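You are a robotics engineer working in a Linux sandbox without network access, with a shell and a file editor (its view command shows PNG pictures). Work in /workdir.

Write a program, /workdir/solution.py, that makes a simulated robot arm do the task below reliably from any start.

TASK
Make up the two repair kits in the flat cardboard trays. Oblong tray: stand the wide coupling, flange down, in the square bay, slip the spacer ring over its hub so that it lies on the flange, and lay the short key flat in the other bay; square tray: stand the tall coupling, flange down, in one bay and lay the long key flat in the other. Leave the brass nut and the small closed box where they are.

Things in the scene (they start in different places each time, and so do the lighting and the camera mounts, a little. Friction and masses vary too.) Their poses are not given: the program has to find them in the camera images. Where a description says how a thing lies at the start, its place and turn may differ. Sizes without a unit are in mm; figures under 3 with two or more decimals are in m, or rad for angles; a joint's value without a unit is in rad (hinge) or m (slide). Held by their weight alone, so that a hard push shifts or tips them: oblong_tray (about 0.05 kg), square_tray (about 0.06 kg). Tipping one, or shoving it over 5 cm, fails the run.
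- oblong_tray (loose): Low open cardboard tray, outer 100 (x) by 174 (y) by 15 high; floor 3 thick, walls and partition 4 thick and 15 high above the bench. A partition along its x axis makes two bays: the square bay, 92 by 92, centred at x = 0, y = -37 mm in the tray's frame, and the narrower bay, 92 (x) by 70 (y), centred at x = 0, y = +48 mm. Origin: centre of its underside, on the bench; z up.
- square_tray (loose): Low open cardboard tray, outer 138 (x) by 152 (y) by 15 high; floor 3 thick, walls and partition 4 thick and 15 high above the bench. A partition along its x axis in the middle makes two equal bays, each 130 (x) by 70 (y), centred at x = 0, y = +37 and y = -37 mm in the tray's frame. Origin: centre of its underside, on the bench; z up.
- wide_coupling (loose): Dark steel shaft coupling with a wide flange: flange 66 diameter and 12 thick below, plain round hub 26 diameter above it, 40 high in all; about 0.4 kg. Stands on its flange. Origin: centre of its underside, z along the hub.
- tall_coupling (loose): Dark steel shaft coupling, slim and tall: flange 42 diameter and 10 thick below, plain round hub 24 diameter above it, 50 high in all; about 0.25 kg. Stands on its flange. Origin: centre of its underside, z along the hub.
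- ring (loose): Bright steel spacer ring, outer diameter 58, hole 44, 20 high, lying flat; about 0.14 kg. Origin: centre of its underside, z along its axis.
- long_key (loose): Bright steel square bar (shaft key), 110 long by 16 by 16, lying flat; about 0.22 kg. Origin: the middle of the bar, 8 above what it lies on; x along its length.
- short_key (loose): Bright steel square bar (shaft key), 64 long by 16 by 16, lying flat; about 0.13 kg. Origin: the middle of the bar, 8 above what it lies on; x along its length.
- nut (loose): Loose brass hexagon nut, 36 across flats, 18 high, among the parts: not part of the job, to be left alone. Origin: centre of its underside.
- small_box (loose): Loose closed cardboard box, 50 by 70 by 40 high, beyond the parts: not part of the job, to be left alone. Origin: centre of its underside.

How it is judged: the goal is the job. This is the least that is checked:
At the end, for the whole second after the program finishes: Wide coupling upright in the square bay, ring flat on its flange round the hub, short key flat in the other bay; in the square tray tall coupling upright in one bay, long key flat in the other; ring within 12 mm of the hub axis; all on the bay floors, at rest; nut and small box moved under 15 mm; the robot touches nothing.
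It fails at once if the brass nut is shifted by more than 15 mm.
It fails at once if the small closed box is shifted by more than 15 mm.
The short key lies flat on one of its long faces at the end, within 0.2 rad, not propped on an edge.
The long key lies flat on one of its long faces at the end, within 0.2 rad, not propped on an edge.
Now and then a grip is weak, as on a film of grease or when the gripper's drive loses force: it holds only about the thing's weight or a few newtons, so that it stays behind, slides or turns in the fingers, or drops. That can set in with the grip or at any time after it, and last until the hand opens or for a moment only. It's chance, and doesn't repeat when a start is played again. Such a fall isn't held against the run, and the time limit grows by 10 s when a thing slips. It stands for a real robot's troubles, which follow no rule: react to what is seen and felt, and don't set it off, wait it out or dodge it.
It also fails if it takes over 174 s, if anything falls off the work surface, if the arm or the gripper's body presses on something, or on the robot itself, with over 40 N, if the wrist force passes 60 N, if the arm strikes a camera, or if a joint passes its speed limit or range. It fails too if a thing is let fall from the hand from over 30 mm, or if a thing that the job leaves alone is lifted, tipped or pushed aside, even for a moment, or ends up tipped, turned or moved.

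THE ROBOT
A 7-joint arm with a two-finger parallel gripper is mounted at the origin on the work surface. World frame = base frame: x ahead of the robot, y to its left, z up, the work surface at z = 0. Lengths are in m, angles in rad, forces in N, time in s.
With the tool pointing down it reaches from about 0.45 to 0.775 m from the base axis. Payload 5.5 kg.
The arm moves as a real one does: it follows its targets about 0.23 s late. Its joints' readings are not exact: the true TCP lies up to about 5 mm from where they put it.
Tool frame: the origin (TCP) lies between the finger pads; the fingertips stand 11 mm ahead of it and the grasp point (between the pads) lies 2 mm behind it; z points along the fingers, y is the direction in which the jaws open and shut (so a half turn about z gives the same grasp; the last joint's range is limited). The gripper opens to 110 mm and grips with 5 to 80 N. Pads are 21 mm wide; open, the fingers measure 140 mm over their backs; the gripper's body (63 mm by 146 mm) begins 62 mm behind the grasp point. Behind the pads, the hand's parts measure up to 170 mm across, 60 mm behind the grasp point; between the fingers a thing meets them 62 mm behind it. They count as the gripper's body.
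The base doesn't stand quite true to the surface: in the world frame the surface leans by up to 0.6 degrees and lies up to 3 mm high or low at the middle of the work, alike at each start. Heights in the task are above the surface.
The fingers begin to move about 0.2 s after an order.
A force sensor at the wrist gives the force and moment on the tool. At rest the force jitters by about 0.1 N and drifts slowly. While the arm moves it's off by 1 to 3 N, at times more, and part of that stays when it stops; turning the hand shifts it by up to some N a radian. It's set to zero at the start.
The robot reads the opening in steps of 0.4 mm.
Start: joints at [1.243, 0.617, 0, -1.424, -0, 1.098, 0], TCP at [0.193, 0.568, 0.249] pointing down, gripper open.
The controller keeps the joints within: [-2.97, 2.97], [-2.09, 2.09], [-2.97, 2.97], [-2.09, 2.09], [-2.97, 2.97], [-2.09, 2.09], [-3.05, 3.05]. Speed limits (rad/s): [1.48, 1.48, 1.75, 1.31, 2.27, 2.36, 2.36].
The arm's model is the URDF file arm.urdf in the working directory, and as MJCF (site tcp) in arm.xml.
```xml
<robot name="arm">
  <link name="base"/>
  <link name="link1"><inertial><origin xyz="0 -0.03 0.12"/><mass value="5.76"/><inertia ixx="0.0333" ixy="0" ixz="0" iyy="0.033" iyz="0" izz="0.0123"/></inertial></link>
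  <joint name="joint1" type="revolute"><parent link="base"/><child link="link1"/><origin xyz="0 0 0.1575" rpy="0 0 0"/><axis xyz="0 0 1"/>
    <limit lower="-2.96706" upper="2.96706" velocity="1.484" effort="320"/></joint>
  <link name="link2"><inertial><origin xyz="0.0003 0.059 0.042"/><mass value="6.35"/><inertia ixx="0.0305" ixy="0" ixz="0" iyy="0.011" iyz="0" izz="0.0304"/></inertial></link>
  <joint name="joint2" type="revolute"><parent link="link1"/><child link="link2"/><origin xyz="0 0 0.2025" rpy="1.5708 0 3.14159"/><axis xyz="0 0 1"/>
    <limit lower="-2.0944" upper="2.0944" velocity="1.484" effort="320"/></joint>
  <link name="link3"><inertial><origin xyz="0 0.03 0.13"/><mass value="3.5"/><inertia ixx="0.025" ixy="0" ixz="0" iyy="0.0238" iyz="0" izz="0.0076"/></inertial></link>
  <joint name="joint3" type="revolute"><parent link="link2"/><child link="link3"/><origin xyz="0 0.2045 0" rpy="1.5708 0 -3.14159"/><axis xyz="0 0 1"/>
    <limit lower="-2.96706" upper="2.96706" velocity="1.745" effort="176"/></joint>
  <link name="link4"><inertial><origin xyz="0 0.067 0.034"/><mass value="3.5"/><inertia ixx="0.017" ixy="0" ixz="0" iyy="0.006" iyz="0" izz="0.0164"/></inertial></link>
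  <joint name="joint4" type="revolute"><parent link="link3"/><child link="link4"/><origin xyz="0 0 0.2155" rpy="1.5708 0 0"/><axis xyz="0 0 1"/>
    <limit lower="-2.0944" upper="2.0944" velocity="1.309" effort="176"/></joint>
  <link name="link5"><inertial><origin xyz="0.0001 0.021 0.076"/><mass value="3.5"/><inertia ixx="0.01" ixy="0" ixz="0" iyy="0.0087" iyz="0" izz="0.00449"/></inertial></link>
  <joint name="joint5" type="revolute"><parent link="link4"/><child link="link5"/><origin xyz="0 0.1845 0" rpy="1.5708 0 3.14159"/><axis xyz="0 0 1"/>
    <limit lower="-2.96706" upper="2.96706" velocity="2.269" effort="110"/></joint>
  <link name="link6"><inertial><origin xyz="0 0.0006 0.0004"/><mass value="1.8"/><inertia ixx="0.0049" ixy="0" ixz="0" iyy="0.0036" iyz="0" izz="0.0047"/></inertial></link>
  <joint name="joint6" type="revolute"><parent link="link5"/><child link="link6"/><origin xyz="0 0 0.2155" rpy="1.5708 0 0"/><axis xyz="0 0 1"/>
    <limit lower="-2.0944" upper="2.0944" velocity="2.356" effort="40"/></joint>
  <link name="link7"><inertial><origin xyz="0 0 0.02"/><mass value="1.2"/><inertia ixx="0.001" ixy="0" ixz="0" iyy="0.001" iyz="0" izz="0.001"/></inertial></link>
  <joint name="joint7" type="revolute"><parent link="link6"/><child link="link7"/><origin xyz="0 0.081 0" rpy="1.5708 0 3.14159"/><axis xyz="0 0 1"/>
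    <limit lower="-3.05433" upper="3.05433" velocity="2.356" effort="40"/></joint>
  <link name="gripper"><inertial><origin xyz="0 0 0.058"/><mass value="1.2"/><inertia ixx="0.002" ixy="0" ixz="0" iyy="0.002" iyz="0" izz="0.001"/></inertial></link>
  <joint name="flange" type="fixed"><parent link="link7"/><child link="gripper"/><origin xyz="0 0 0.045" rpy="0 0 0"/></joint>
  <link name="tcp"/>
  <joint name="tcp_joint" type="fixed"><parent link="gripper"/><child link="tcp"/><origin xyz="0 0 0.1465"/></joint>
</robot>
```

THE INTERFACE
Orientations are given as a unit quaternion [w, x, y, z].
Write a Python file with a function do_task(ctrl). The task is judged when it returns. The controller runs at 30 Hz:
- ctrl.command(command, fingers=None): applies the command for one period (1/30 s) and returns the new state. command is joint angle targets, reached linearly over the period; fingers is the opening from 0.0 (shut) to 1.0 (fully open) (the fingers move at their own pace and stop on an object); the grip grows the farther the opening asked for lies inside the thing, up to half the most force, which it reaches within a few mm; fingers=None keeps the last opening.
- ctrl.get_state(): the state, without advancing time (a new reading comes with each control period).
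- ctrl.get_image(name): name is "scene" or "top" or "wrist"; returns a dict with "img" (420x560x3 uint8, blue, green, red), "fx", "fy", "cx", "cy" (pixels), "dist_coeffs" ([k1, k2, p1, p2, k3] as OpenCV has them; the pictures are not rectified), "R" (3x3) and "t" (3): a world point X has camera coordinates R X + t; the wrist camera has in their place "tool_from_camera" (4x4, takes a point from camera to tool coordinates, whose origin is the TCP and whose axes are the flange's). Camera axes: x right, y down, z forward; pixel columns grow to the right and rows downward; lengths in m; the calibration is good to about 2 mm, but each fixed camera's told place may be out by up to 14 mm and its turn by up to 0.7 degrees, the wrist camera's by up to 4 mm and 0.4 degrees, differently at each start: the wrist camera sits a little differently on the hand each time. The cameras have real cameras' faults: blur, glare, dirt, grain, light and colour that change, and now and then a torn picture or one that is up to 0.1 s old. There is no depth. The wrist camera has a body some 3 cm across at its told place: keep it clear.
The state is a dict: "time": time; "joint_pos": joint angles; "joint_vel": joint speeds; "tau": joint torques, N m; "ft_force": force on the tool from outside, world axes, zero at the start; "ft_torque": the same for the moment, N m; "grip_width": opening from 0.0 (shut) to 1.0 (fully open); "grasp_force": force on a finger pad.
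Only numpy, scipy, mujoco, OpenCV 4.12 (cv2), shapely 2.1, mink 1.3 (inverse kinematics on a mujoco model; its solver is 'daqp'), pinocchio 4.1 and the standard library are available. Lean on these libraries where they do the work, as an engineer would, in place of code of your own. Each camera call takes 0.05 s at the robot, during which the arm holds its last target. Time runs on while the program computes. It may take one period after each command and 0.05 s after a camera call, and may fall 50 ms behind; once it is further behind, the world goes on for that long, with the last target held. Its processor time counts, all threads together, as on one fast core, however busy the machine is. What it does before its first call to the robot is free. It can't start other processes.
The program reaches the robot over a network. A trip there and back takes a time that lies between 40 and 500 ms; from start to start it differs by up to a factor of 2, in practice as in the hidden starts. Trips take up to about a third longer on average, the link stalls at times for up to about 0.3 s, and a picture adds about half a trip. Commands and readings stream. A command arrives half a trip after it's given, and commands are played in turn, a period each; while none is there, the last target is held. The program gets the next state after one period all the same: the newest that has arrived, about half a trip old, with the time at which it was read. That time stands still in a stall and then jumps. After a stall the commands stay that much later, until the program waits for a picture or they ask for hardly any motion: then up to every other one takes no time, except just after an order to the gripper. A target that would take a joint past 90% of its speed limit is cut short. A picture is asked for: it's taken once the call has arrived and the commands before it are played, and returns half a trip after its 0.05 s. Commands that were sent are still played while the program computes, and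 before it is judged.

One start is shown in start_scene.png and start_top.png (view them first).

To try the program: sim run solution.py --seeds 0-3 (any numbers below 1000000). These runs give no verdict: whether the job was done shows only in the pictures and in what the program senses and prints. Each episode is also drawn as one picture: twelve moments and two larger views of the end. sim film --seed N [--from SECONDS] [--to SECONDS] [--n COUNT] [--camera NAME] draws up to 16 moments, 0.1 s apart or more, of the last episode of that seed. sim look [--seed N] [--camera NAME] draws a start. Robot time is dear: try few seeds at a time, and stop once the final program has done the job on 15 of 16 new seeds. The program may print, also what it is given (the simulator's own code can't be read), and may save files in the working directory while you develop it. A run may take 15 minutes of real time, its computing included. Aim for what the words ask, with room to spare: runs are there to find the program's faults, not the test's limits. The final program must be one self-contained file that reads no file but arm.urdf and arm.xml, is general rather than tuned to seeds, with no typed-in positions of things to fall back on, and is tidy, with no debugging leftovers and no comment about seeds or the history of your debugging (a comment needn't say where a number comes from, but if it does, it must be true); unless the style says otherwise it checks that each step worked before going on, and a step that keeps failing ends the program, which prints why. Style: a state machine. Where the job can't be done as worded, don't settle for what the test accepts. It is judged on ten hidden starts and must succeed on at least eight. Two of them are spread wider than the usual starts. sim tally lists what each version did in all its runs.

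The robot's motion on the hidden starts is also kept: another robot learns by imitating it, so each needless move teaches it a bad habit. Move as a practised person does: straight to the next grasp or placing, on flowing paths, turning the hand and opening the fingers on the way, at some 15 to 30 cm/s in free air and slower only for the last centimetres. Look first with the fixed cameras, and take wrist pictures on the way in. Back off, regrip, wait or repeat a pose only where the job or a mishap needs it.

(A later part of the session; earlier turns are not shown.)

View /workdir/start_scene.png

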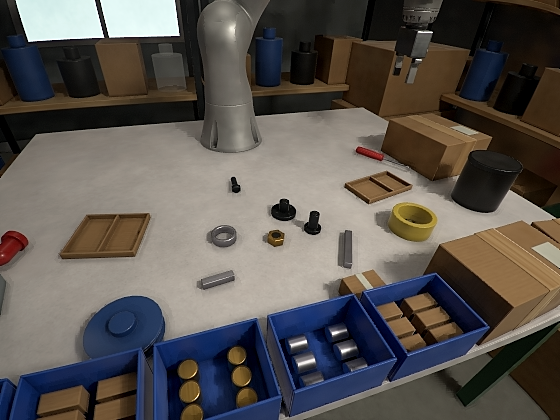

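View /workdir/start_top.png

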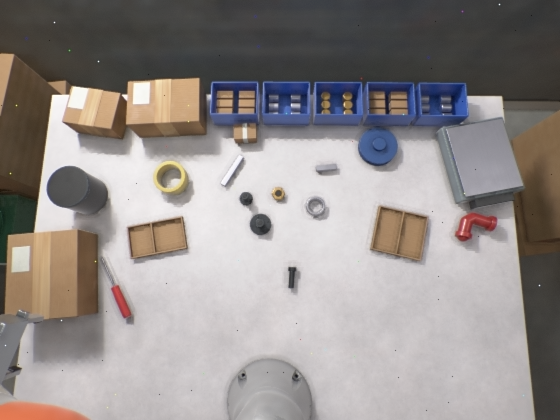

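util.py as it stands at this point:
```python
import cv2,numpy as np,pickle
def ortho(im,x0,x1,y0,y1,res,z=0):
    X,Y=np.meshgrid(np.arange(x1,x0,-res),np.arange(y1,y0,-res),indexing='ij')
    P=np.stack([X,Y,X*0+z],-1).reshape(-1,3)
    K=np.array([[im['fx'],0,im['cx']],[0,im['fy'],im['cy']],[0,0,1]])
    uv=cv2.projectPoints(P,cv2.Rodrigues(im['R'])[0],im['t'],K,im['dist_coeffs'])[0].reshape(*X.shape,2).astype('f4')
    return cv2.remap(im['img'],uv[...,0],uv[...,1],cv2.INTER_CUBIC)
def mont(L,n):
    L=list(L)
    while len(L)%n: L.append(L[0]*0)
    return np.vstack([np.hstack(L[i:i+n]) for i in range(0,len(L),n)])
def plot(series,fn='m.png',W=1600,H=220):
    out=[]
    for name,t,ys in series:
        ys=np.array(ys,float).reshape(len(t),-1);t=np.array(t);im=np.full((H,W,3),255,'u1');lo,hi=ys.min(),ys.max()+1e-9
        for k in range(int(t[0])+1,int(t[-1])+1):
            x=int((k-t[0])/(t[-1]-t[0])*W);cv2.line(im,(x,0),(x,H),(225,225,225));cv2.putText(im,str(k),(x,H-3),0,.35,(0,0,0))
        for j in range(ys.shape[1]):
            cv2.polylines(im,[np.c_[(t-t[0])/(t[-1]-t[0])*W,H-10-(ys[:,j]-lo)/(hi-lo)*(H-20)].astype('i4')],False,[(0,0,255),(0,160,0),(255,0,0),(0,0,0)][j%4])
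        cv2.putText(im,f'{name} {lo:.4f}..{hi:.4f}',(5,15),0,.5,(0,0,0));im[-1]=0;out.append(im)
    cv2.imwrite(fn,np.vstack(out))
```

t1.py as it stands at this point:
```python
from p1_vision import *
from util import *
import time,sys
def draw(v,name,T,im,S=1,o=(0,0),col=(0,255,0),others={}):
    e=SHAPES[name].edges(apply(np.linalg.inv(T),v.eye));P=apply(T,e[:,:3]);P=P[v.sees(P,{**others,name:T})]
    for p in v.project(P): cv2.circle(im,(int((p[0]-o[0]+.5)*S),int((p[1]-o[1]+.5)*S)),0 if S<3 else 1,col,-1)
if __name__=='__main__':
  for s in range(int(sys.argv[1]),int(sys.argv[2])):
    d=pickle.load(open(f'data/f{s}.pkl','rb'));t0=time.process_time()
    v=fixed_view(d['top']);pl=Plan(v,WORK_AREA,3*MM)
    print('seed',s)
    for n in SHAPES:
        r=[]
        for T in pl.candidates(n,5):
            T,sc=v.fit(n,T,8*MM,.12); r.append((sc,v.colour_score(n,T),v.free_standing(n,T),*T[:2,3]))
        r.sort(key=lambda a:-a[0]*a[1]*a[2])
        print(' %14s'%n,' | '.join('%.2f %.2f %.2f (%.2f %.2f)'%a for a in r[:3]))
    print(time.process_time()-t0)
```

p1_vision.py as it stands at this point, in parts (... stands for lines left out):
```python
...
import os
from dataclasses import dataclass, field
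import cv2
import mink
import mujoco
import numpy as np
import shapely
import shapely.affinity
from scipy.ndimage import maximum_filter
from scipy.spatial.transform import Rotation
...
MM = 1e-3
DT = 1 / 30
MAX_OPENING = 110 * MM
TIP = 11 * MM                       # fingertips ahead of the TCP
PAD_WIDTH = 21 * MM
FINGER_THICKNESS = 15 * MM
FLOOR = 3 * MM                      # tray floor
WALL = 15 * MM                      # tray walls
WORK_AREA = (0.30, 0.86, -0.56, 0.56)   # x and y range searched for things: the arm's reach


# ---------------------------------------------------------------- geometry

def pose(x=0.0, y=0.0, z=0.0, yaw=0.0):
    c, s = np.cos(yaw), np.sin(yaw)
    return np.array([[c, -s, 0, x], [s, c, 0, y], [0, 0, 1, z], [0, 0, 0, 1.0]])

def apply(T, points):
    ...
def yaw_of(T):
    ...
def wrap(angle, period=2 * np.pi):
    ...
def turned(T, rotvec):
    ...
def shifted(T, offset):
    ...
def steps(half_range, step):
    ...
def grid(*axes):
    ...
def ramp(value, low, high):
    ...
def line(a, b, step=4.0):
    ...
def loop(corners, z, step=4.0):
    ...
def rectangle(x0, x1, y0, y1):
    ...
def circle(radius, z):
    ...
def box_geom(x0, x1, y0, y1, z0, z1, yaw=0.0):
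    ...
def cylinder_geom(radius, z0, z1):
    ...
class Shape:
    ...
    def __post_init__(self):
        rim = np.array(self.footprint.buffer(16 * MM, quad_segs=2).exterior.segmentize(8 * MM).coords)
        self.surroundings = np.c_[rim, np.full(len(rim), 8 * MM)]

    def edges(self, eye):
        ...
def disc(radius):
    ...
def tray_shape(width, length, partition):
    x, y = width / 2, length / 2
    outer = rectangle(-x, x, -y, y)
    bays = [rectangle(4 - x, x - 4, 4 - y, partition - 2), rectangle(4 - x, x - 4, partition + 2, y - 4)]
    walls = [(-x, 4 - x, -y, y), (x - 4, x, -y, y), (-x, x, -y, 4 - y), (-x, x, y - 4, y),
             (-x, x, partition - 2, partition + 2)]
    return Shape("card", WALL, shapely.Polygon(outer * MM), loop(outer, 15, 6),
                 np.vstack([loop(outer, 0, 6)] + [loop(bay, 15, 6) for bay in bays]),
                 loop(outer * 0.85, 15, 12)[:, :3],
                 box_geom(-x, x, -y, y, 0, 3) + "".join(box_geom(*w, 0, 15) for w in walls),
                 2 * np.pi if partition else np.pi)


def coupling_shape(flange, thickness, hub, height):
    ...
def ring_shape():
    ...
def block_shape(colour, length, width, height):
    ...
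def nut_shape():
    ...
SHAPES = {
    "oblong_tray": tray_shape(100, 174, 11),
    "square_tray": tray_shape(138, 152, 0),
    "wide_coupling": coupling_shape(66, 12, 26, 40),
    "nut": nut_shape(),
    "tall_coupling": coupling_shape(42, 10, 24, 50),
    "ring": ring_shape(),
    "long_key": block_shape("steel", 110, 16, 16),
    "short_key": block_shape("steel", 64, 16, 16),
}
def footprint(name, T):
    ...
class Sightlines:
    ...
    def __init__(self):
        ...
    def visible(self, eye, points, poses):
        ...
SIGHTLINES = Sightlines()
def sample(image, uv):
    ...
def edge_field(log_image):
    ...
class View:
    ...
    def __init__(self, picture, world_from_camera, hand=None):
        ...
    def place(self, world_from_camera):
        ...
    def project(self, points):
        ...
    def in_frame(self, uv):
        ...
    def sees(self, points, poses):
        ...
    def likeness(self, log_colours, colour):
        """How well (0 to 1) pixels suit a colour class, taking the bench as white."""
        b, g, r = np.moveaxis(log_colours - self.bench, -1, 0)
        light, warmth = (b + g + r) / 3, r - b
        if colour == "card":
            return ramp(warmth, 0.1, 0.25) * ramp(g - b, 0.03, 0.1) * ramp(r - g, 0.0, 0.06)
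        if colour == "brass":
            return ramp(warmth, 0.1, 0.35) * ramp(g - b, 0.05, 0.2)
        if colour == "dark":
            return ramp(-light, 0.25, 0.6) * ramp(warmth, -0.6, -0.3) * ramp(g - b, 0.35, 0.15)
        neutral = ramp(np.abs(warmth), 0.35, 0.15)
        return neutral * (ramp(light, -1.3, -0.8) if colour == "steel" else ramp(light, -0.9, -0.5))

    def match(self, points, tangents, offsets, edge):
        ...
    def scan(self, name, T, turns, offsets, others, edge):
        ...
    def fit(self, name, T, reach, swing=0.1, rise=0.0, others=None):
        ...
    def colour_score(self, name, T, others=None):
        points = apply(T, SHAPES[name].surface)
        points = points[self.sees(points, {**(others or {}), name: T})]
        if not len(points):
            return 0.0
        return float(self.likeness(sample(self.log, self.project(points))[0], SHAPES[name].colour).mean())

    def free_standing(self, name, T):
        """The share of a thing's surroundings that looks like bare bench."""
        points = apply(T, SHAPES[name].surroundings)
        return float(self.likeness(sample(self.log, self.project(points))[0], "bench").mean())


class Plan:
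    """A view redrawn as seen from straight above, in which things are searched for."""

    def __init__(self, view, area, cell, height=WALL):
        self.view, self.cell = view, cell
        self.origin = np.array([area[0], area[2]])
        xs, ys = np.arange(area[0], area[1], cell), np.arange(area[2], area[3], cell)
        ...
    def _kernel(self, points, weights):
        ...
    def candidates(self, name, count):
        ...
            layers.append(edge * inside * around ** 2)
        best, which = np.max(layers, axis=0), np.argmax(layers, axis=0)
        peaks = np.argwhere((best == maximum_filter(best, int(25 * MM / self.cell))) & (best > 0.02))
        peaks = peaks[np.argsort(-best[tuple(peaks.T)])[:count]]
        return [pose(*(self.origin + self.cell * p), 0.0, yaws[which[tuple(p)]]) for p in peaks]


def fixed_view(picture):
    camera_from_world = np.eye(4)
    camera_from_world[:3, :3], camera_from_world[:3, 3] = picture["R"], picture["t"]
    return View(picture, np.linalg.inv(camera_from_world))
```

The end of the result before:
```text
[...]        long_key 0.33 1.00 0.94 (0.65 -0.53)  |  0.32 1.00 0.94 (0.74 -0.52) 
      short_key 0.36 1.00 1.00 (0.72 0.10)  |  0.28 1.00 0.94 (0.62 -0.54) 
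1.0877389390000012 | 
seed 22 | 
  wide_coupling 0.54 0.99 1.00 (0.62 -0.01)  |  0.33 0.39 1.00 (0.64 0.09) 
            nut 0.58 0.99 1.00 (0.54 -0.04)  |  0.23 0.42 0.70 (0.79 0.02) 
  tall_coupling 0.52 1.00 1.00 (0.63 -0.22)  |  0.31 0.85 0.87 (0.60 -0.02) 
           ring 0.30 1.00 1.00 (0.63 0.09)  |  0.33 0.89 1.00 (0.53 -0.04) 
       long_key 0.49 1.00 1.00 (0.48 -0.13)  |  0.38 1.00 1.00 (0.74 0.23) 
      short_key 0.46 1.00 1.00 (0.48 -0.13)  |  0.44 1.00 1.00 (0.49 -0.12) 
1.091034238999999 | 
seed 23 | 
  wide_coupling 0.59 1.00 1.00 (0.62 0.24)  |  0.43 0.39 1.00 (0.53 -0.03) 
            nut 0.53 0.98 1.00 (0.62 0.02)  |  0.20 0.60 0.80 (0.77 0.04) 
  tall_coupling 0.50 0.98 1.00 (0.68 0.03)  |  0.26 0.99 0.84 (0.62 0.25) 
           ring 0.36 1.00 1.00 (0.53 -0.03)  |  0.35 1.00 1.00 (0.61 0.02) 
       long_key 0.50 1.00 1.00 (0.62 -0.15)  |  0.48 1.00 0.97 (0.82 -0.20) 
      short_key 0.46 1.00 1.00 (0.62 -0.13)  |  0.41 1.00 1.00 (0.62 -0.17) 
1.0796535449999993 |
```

```bash
cd /workdir; cat > t2.py <<'E'
from p1_vision import *
from util import *
out=[]
for s in (0,4,6,9,11,13,21):
    d=pickle.load(open(f'data/f{s}.pkl','rb'));row=[]
    for c in('top','scene'):
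        v=fixed_view(d[c]);pl=Plan(v,WORK_AREA,3*MM,8*MM)
        L=cv2.GaussianBlur(pl.log,(0,0),.8)
        u8=np.clip((L-3.2)*100,0,255).astype('u1');bg=cv2.medianBlur(u8,31)/100+3.2
        df=L-bg
        row.append(np.clip(128+df*400,0,255).astype('u1')[::-1,::-1])
        row.append(cv2.cvtColor(np.clip(np.linalg.norm(edge_field(pl.log),axis=2)*300,0,255).astype('u1')[::-1,::-1],cv2.COLOR_GRAY2BGR))
    out.append(np.hstack(row))
cv2.imwrite('m.png',cv2.resize(np.vstack(out),None,fx=1.25,fy=1.25))
E
python t2.py
```

View /workdir/m.png

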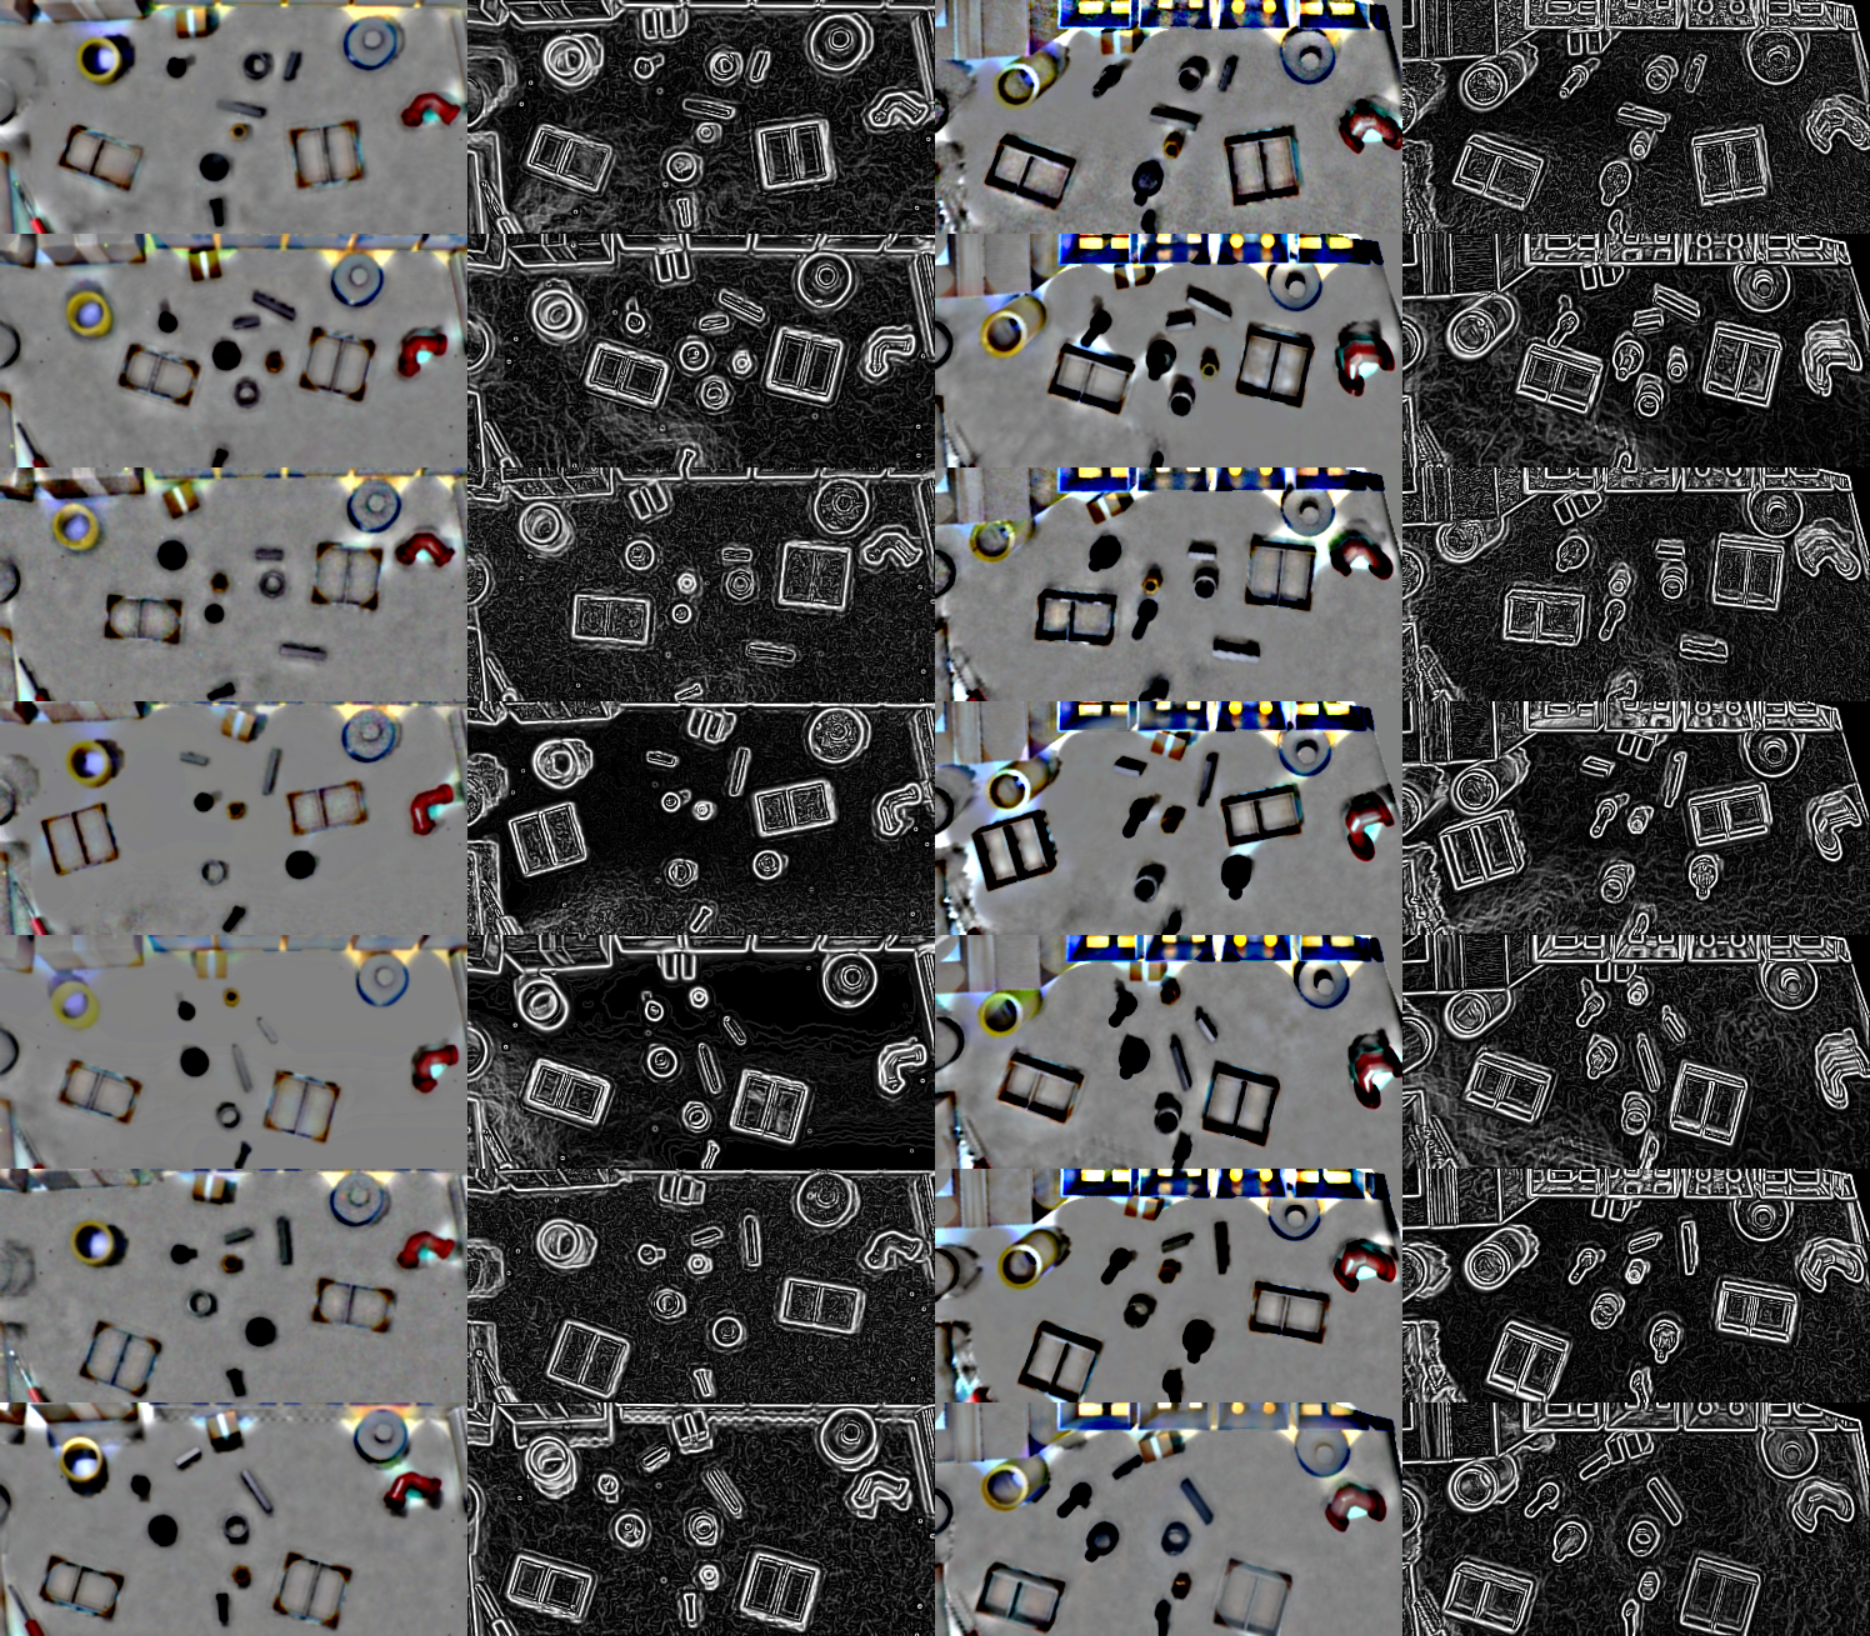

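```bash
cd /workdir; python - <<'E'
s=open('p1_vision.py').read()
a=s.index('class Plan:');b=s.index('def fixed_view')
s=s[:a]+'''class Plan:
    """A view redrawn as seen from straight above, in which things are searched for."""
    CELL = 3 * MM

    def __init__(self, view, area=WORK_AREA):
        self.view = view
        self.origin = np.array([area[0], area[2]])
        xs, ys = np.arange(area[0], area[1], self.CELL), np.arange(area[2], area[3], self.CELL)
        points = grid(xs, ys, [12 * MM]).reshape(len(xs), len(ys), 3)
        reach = np.hypot(points[..., 0], points[..., 1])
        uv = view.project(points)
        self.allowed = view.in_frame(uv) & (reach > REACH[0]) & (reach < REACH[1])
        log = np.where(view.in_frame(uv)[..., None], sample(view.log, uv), view.bench).astype("f4")
        self.log = cv2.GaussianBlur(log, (0, 0), 0.7)
        background = cv2.medianBlur(((self.log - 3.2) * 100).astype(np.uint8), 31) / np.float32(100) + 3.2
        difference = np.linalg.norm(self.log - background, axis=2)
        noise = np.median(difference) + 0.02
        self.stands_out = ramp(difference, 1.2 * noise, 4 * noise)

    def contrast_kernel(self, shape, yaw):
        half = int(np.linalg.norm(shape.surroundings, axis=1).max() / self.CELL) + 2
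        kernel = np.zeros((2 * half + 1, 2 * half + 1), "f4")
        for points, sign in ((shape.surface, 1), (shape.surroundings, -1)):
            cells = np.round(apply(pose(yaw=yaw), points)[:, :2] / self.CELL).astype(int) + half
            np.add.at(kernel, tuple(cells.T), sign / len(points))
        return kernel

    def candidates(self, name, count, taken):
        """The likeliest poses of a thing, with how well its colour fills just its footprint."""
        shape = SHAPES[name]
        present = self.view.likeness(self.log, shape.colour).astype("f4")
        if shape.colour != "card":
            present *= self.stands_out
        yaws = np.arange(0, np.pi - 1e-6, np.pi / 18) if shape.symmetry >= np.pi else [0.0]
        layers = [cv2.filter2D(present, -1, self.contrast_kernel(shape, yaw)) for yaw in yaws]
        best, which = np.max(layers, axis=0) * self.allowed, np.argmax(layers, axis=0)
        peaks = np.argwhere((best == maximum_filter(best, 11)) & (best > 0.12))
        found = [(pose(*(self.origin + self.CELL * np.array([i, j])), 0.0, yaws[which[i, j]]), best[i, j])
                 for i, j in peaks[np.argsort(-best[tuple(peaks.T)])]]
        return [(T, c) for T, c in found if not taken.intersects(shapely.Point(T[:2, 3]))][:count]


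'''+s[b:]
s=s.replace("searched for things: the arm's reach\n","searched for things\nREACH = (0.36, 0.81)                # and their distance from the base axis\n")
a=s.index('    def free_standing');b=s.index('class Plan:')
s=s[:a].rstrip()+'\n\n\n'+s[b:]
s=s.replace("axis=0)\n\n    def place","axis=0)\n        self.black = min(np.percentile(colours.mean(1), 1.5) - self.bench.mean(), -0.7)\n\n    def place")
a=s.index('        if colour == "dark"');b=s.index('    def match')
s=s[:a]+'''        darkness = light / self.black
        if colour == "dark":
            return ramp(darkness, 0.3, 0.6) * ramp(warmth, -0.7, -0.4) * ramp(g - b, 0.4, 0.2)
        return ramp(np.abs(warmth), 0.4, 0.2) * ramp(darkness, 0.7, 0.45)

'''+s[b:]
s=s.replace("np.c_[rim, np.full(len(rim), 8 * MM)]","np.c_[rim, np.zeros(len(rim))]").replace("buffer(16 * MM, quad","buffer(12 * MM, quad").replace("segmentize(8 * MM)","segmentize(5 * MM)")
s=s.replace("loop(outer * 0.85, 15, 12)[:, :3]","loop(outer * 0.9, 15, 6)[:, :3]")
open('p1_vision.py','w').write(s)
s=open('t1.py').read()
s=s[:s.index("if __name__")]+'''if __name__=='__main__':
  out=[]
  for s in range(int(sys.argv[1]),int(sys.argv[2])):
    d=pickle.load(open(f'data/f{s}.pkl','rb'));t0=time.process_time()
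    v=fixed_view(d[sys.argv[3]]);pl=Plan(v);taken=shapely.Polygon();im=cv2.resize(v.picture['img'][100:310,100:460],None,fx=1.25,fy=1.25)
    print('%2d %.2f'%(s,v.black),end=' ')
    for n in SHAPES:
        r=[]
        for T,c in pl.candidates(n,3,taken):
          for Q in ([T,turned(T,(0,0,np.pi))] if n=='oblong_tray' else [T]):
            Q,sc=v.fit(n,Q,9*MM,.12); r.append((sc*c,sc,c,Q))
        r.sort(key=lambda a:-a[0])
        if not r: print(n,'NONE');continue
        T=r[0][3];taken=taken|footprint(n,T).buffer(.012);draw(v,n,T,im,1.25,(100,100),(0,0,255) if n=='short_key' else (0,255,0))
        r2=[a for a in r if np.linalg.norm(a[3][:2,3]-T[:2,3])>.02 or (n=='oblong_tray' and a is not r[0])]
        print('%s %.2f/%.2f'%(n[:4],r[0][0],r2[0][0] if r2 else 0),end=' | ')
    print('%.2f'%(time.process_time()-t0));out.append(im)
  cv2.imwrite('m.png',mont(out,4))
'''
open('t1.py','w').write(s)
E
python t1.py 0 24 scene;echo; python t1.py 0 24 top
```

View /workdir/m.png

```text
 0 -1.55 oblo 0.31/0.29 | squa 0.20/0.04 | wide 0.31/0.07 | nut 0.29/0.07 | tall 0.22/0.08 | ring 0.15/0.05 | long 0.24/0.12 | shor 0.20/0.20 | 0.49
 1 -1.40 oblo 0.50/0.48 | squa 0.53/0.05 | wide 0.26/0.10 | nut 0.51/0.11 | tall 0.08/0.07 | ring 0.21/0.19 | long 0.20/0.14 | shor 0.36/0.35 | 0.40
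 2 -1.76 oblo 0.40/0.40 | squa 0.46/0.06 | wide 0.20/0.09 | nut 0.45/0.29 | tall 0.08/0.07 | ring 0.20/0.05 | long 0.18/0.11 | shor 0.20/0.16 | 0.41
 3 -1.64 oblo 0.44/0.41 | squa 0.41/0.06 | wide 0.32/0.13 | nut 0.45/0.19 | tall 0.25/0.08 | ring 0.31/0.04 | long 0.41/0.22 | shor 0.40/0.19 | 0.41
 4 -1.76 oblo 0.40/0.39 | squa 0.44/0.08 | wide 0.39/0.06 | nut 0.20/0.12 | tall 0.39/0.07 | ring 0.27/0.07 | long 0.39/0.18 | shor 0.38/0.21 | 0.41
 5 -1.96 oblo 0.34/0.31 | squa 0.22/0.07 | wide 0.33/0.07 | nut 0.29/0.10 | tall 0.33/0.07 | ring 0.16/0.07 | long 0.20/0.14 | shor 0.19/0.15 | 0.41
 6 -1.51 oblo 0.41/0.38 | squa 0.38/0.03 | wide 0.34/0.08 | nut 0.31/0.12 | tall 0.32/0.06 | ring 0.14/0.06 | long 0.26/0.13 | shor 0.30/0.15 | 0.41
 7 -1.39 oblo 0.44/0.40 | squa 0.47/0.06 | wide 0.40/0.09 | nut 0.31/0.11 | tall 0.38/0.05 | ring 0.26/0.06 | long 0.22/0.19 | shor 0.40/0.19 | 0.42
 8 -1.81 oblo 0.43/0.39 | squa 0.26/0.13 | wide 0.34/0.08 | nut 0.41/0.14 | tall 0.36/0.11 | ring 0.23/0.03 | long 0.16/0.16 | shor 0.28/0.21 | 0.41
 9 -1.78 oblo 0.47/0.43 | squa 0.46/0.08 | wide 0.40/0.12 | nut 0.41/0.11 | tall 0.42/0.10 | ring 0.14/0.07 | long 0.28/0.14 | shor 0.34/0.25 | 0.42
10 -1.52 oblo 0.46/0.44 | squa 0.28/0.04 | wide 0.37/0.11 | nut 0.45/0.10 | tall 0.38/0.10 | ring 0.27/0.07 | long 0.37/0.17 | shor 0.14/0.14 | 0.42
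11 -1.73 oblo 0.48/0.46 | squa 0.24/0.07 | wide 0.40/0.08 | nut 0.54/0.14 | tall 0.35/0.07 | ring 0.22/0.06 | long 0.36/0.16 | shor 0.25/0.22 | 0.42
12 -1.32 oblo 0.47/0.43 | squa 0.39/0.10 | wide 0.33/0.08 | nut 0.45/0.11 | tall 0.34/0.08 | ring 0.23/0.11 | long 0.38/0.19 | shor 0.37/0.33 | 0.42
13 -1.76 oblo 0.53/0.49 | squa 0.28/0.11 | wide 0.38/0.07 | nut 0.53/0.15 | tall 0.37/0.08 | ring 0.23/0.10 | long 0.29/0.18 | shor 0.35/0.14 | 0.42
14 -1.58 oblo 0.34/0.31 | squa 0.36/0.07 | wide 0.38/0.07 | nut 0.38/0.13 | tall 0.34/0.10 | ring 0.29/0.04 | long 0.31/0.19 | shor 0.32/0.23 | 0.41
15 -1.30 oblo 0.43/0.42 | squa 0.41/0.04 | wide 0.37/0.14 | nut 0.41/0.12 | tall 0.38/0.09 | ring 0.24/0.10 | long 0.44/0.19 | shor 0.21/0.21 | 0.41
16 -1.07 oblo 0.49/0.45 | squa 0.44/0.08 | wide 0.30/0.15 | nut 0.48/0.13 | tall 0.34/0.11 | ring 0.22/0.07 | long 0.29/0.28 | shor 0.21/0.14 | 0.41
17 -1.54 oblo 0.48/0.44 | squa 0.48/0.06 | wide 0.44/0.08 | nut 0.36/0.13 | tall 0.42/0.08 | ring 0.24/0.06 | long 0.31/0.21 | shor 0.40/0.18 | 0.42
18 -1.50 oblo 0.38/0.35 | squa 0.41/0.08 | wide 0.07/0.07 | nut 0.37/0.11 | tall 0.27/0.06 | ring 0.20/0.10 | long 0.31/0.20 | shor 0.35/0.09 | 0.42
19 -1.80 oblo 0.45/0.41 | squa 0.22/0.09 | wide 0.38/0.09 | nut 0.43/0.14 | tall 0.40/0.11 | ring 0.24/0.06 | long 0.36/0.16 | shor 0.30/0.22 | 0.42
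20 -1.70 oblo 0.49/0.44 | squa 0.38/0.09 | wide 0.28/0.09 | nut 0.52/0.19 | tall 0.07/0.03 | ring 0.18/0.08 | long 0.35/0.25 | shor 0.21/0.10 | 0.43
21 -1.07 oblo 0.31/0.29 | squa 0.10/0.01 | wide 0.42/0.11 | nut NONE
tall 0.43/0.09 | ring 0.31/0.15 | long 0.45/0.13 | shor 0.32/0.31 | 0.41
22 -1.47 oblo 0.44/0.39 | squa 0.48/0.10 | wide 0.09/0.08 | nut 0.52/0.21 | tall 0.29/0.11 | ring 0.25/0.10 | long 0.39/0.18 | shor 0.19/0.17 | 0.41
23 -1.50 oblo 0.36/0.34 | squa 0.50/0.09 | wide 0.38/0.12 | nut 0.49/0.12 | tall 0.40/0.07 | ring 0.31/0.10 | long 0.40/0.17 | shor 0.25/0.25 | 0.42

 0 -0.70 oblo 0.38/0.35 | squa 0.56/0.00 | wide 0.58/0.16 | nut 0.11/0.11 | tall 0.53/0.25 | ring 0.33/0.22 | long 0.29/0.14 | shor 0.31/0.25 | 0.47
 1 -0.79 oblo 0.54/0.54 | squa 0.52/0.05 | wide 0.59/0.00 | nut 0.53/0.11 | tall 0.56/0.32 | ring 0.34/0.11 | long 0.26/0.15 | shor 0.39/0.33 | 0.42
 2 -0.97 oblo 0.48/0.43 | squa 0.53/0.05 | wide 0.57/0.14 | nut 0.48/0.09 | tall 0.48/0.15 | ring 0.21/0.05 | long 0.37/0.19 | shor 0.35/0.27 | 0.41
 3 -0.87 oblo 0.52/0.47 | squa 0.51/0.03 | wide 0.60/0.00 | nut 0.55/0.09 | tall 0.41/0.17 | ring 0.27/0.07 | long 0.28/0.23 | shor 0.25/0.24 | 0.40
 4 -0.86 oblo 0.49/0.48 | squa 0.56/0.09 | wide 0.63/0.00 | nut 0.58/0.08 | tall 0.53/0.25 | ring 0.40/0.09 | long 0.36/0.17 | shor 0.36/0.32 | 0.39
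 5 -0.81 oblo 0.60/0.56 | squa 0.50/0.09 | wide 0.63/0.00 | nut 0.54/0.15 | tall 0.53/0.25 | ring 0.35/0.27 | long 0.43/0.12 | shor 0.34/0.29 | 0.39
 6 -0.96 oblo 0.47/0.46 | squa 0.48/0.03 | wide 0.57/0.00 | nut 0.51/0.13 | tall 0.52/0.00 | ring 0.26/0.05 | long 0.30/0.15 | shor 0.34/0.27 | 0.38
 7 -0.94 oblo 0.52/0.52 | squa 0.50/0.02 | wide 0.55/0.00 | nut 0.56/0.09 | tall 0.52/0.17 | ring 0.23/0.05 | long 0.51/0.13 | shor 0.31/0.31 | 0.38
 8 -0.87 oblo 0.57/0.57 | squa 0.52/0.03 | wide 0.60/0.30 | nut 0.56/0.08 | tall 0.56/0.13 | ring 0.36/0.10 | long 0.29/0.14 | shor 0.31/0.23 | 0.38
 9 -0.70 oblo 0.47/0.47 | squa 0.42/0.03 | wide 0.56/0.00 | nut 0.39/0.09 | tall 0.50/0.00 | ring 0.25/0.21 | long 0.33/0.13 | shor 0.23/0.00 | 0.38
10 -0.84 oblo 0.44/0.43 | squa 0.50/0.04 | wide 0.60/0.00 | nut 0.57/0.09 | tall 0.53/0.00 | ring 0.29/0.26 | long 0.32/0.28 | shor 0.31/0.27 | 0.38
11 -0.70 oblo 0.52/0.51 | squa 0.38/0.03 | wide 0.63/0.00 | nut 0.25/0.05 | tall 0.47/0.22 | ring 0.37/0.10 | long 0.31/0.22 | shor 0.32/0.30 | 0.37
12 -0.91 oblo 0.51/0.45 | squa 0.57/0.03 | wide 0.59/0.00 | nut 0.57/0.10 | tall 0.52/0.19 | ring 0.26/0.06 | long 0.29/0.24 | shor 0.34/0.29 | 0.38
13 -0.77 oblo 0.49/0.49 | squa 0.29/0.07 | wide 0.59/0.00 | nut 0.39/0.08 | tall 0.46/0.22 | ring 0.25/0.04 | long 0.30/0.11 | shor 0.26/0.14 | 0.39
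14 -0.99 oblo 0.38/0.35 | squa 0.49/0.08 | wide 0.61/0.00 | nut 0.46/0.10 | tall 0.51/0.20 | ring 0.32/0.24 | long 0.34/0.20 | shor 0.31/0.26 | 0.38
15 -0.93 oblo 0.52/0.51 | squa 0.41/0.06 | wide 0.62/0.00 | nut 0.54/0.16 | tall 0.58/0.17 | ring 0.26/0.25 | long 0.43/0.24 | shor 0.34/0.31 | 0.38
16 -0.82 oblo 0.48/0.44 | squa 0.53/0.03 | wide 0.58/0.00 | nut 0.52/0.10 | tall 0.53/0.15 | ring 0.26/0.15 | long 0.29/0.17 | shor 0.30/0.24 | 0.38
17 -0.93 oblo 0.48/0.45 | squa 0.59/0.03 | wide 0.61/0.00 | nut 0.56/0.16 | tall 0.56/0.15 | ring 0.37/0.28 | long 0.25/0.24 | shor 0.32/0.23 | 0.39
18 -0.83 oblo 0.49/0.48 | squa 0.50/0.04 | wide 0.58/0.00 | nut 0.56/0.10 | tall 0.51/0.28 | ring 0.36/0.10 | long 0.43/0.16 | shor 0.38/0.00 | 0.38
19 -0.80 oblo 0.49/0.46 | squa 0.57/0.04 | wide 0.66/0.00 | nut 0.55/0.07 | tall 0.56/0.28 | ring 0.31/0.23 | long 0.34/0.22 | shor 0.40/0.29 | 0.38
20 -0.87 oblo 0.52/0.52 | squa 0.35/0.02 | wide 0.65/0.00 | nut 0.52/0.08 | tall 0.49/0.11 | ring 0.28/0.10 | long 0.33/0.17 | shor 0.32/0.29 | 0.39
21 -0.91 oblo 0.43/0.39 | squa 0.50/0.05 | wide 0.54/0.00 | nut 0.60/0.10 | tall 0.49/0.26 | ring 0.29/0.23 | long 0.30/0.09 | shor 0.39/0.33 | 0.39
22 -1.07 oblo 0.50/0.46 | squa 0.48/0.05 | wide 0.53/0.14 | nut 0.57/0.07 | tall 0.52/0.08 | ring 0.27/0.20 | long 0.40/0.28 | shor 0.32/0.27 | 0.38
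23 -0.85 oblo 0.50/0.48 | squa 0.44/0.03 | wide 0.59/0.00 | nut 0.52/0.07 | tall 0.49/0.16 | ring 0.31/0.22 | long 0.42/0.22 | shor 0.35/0.25 | 0.38
```

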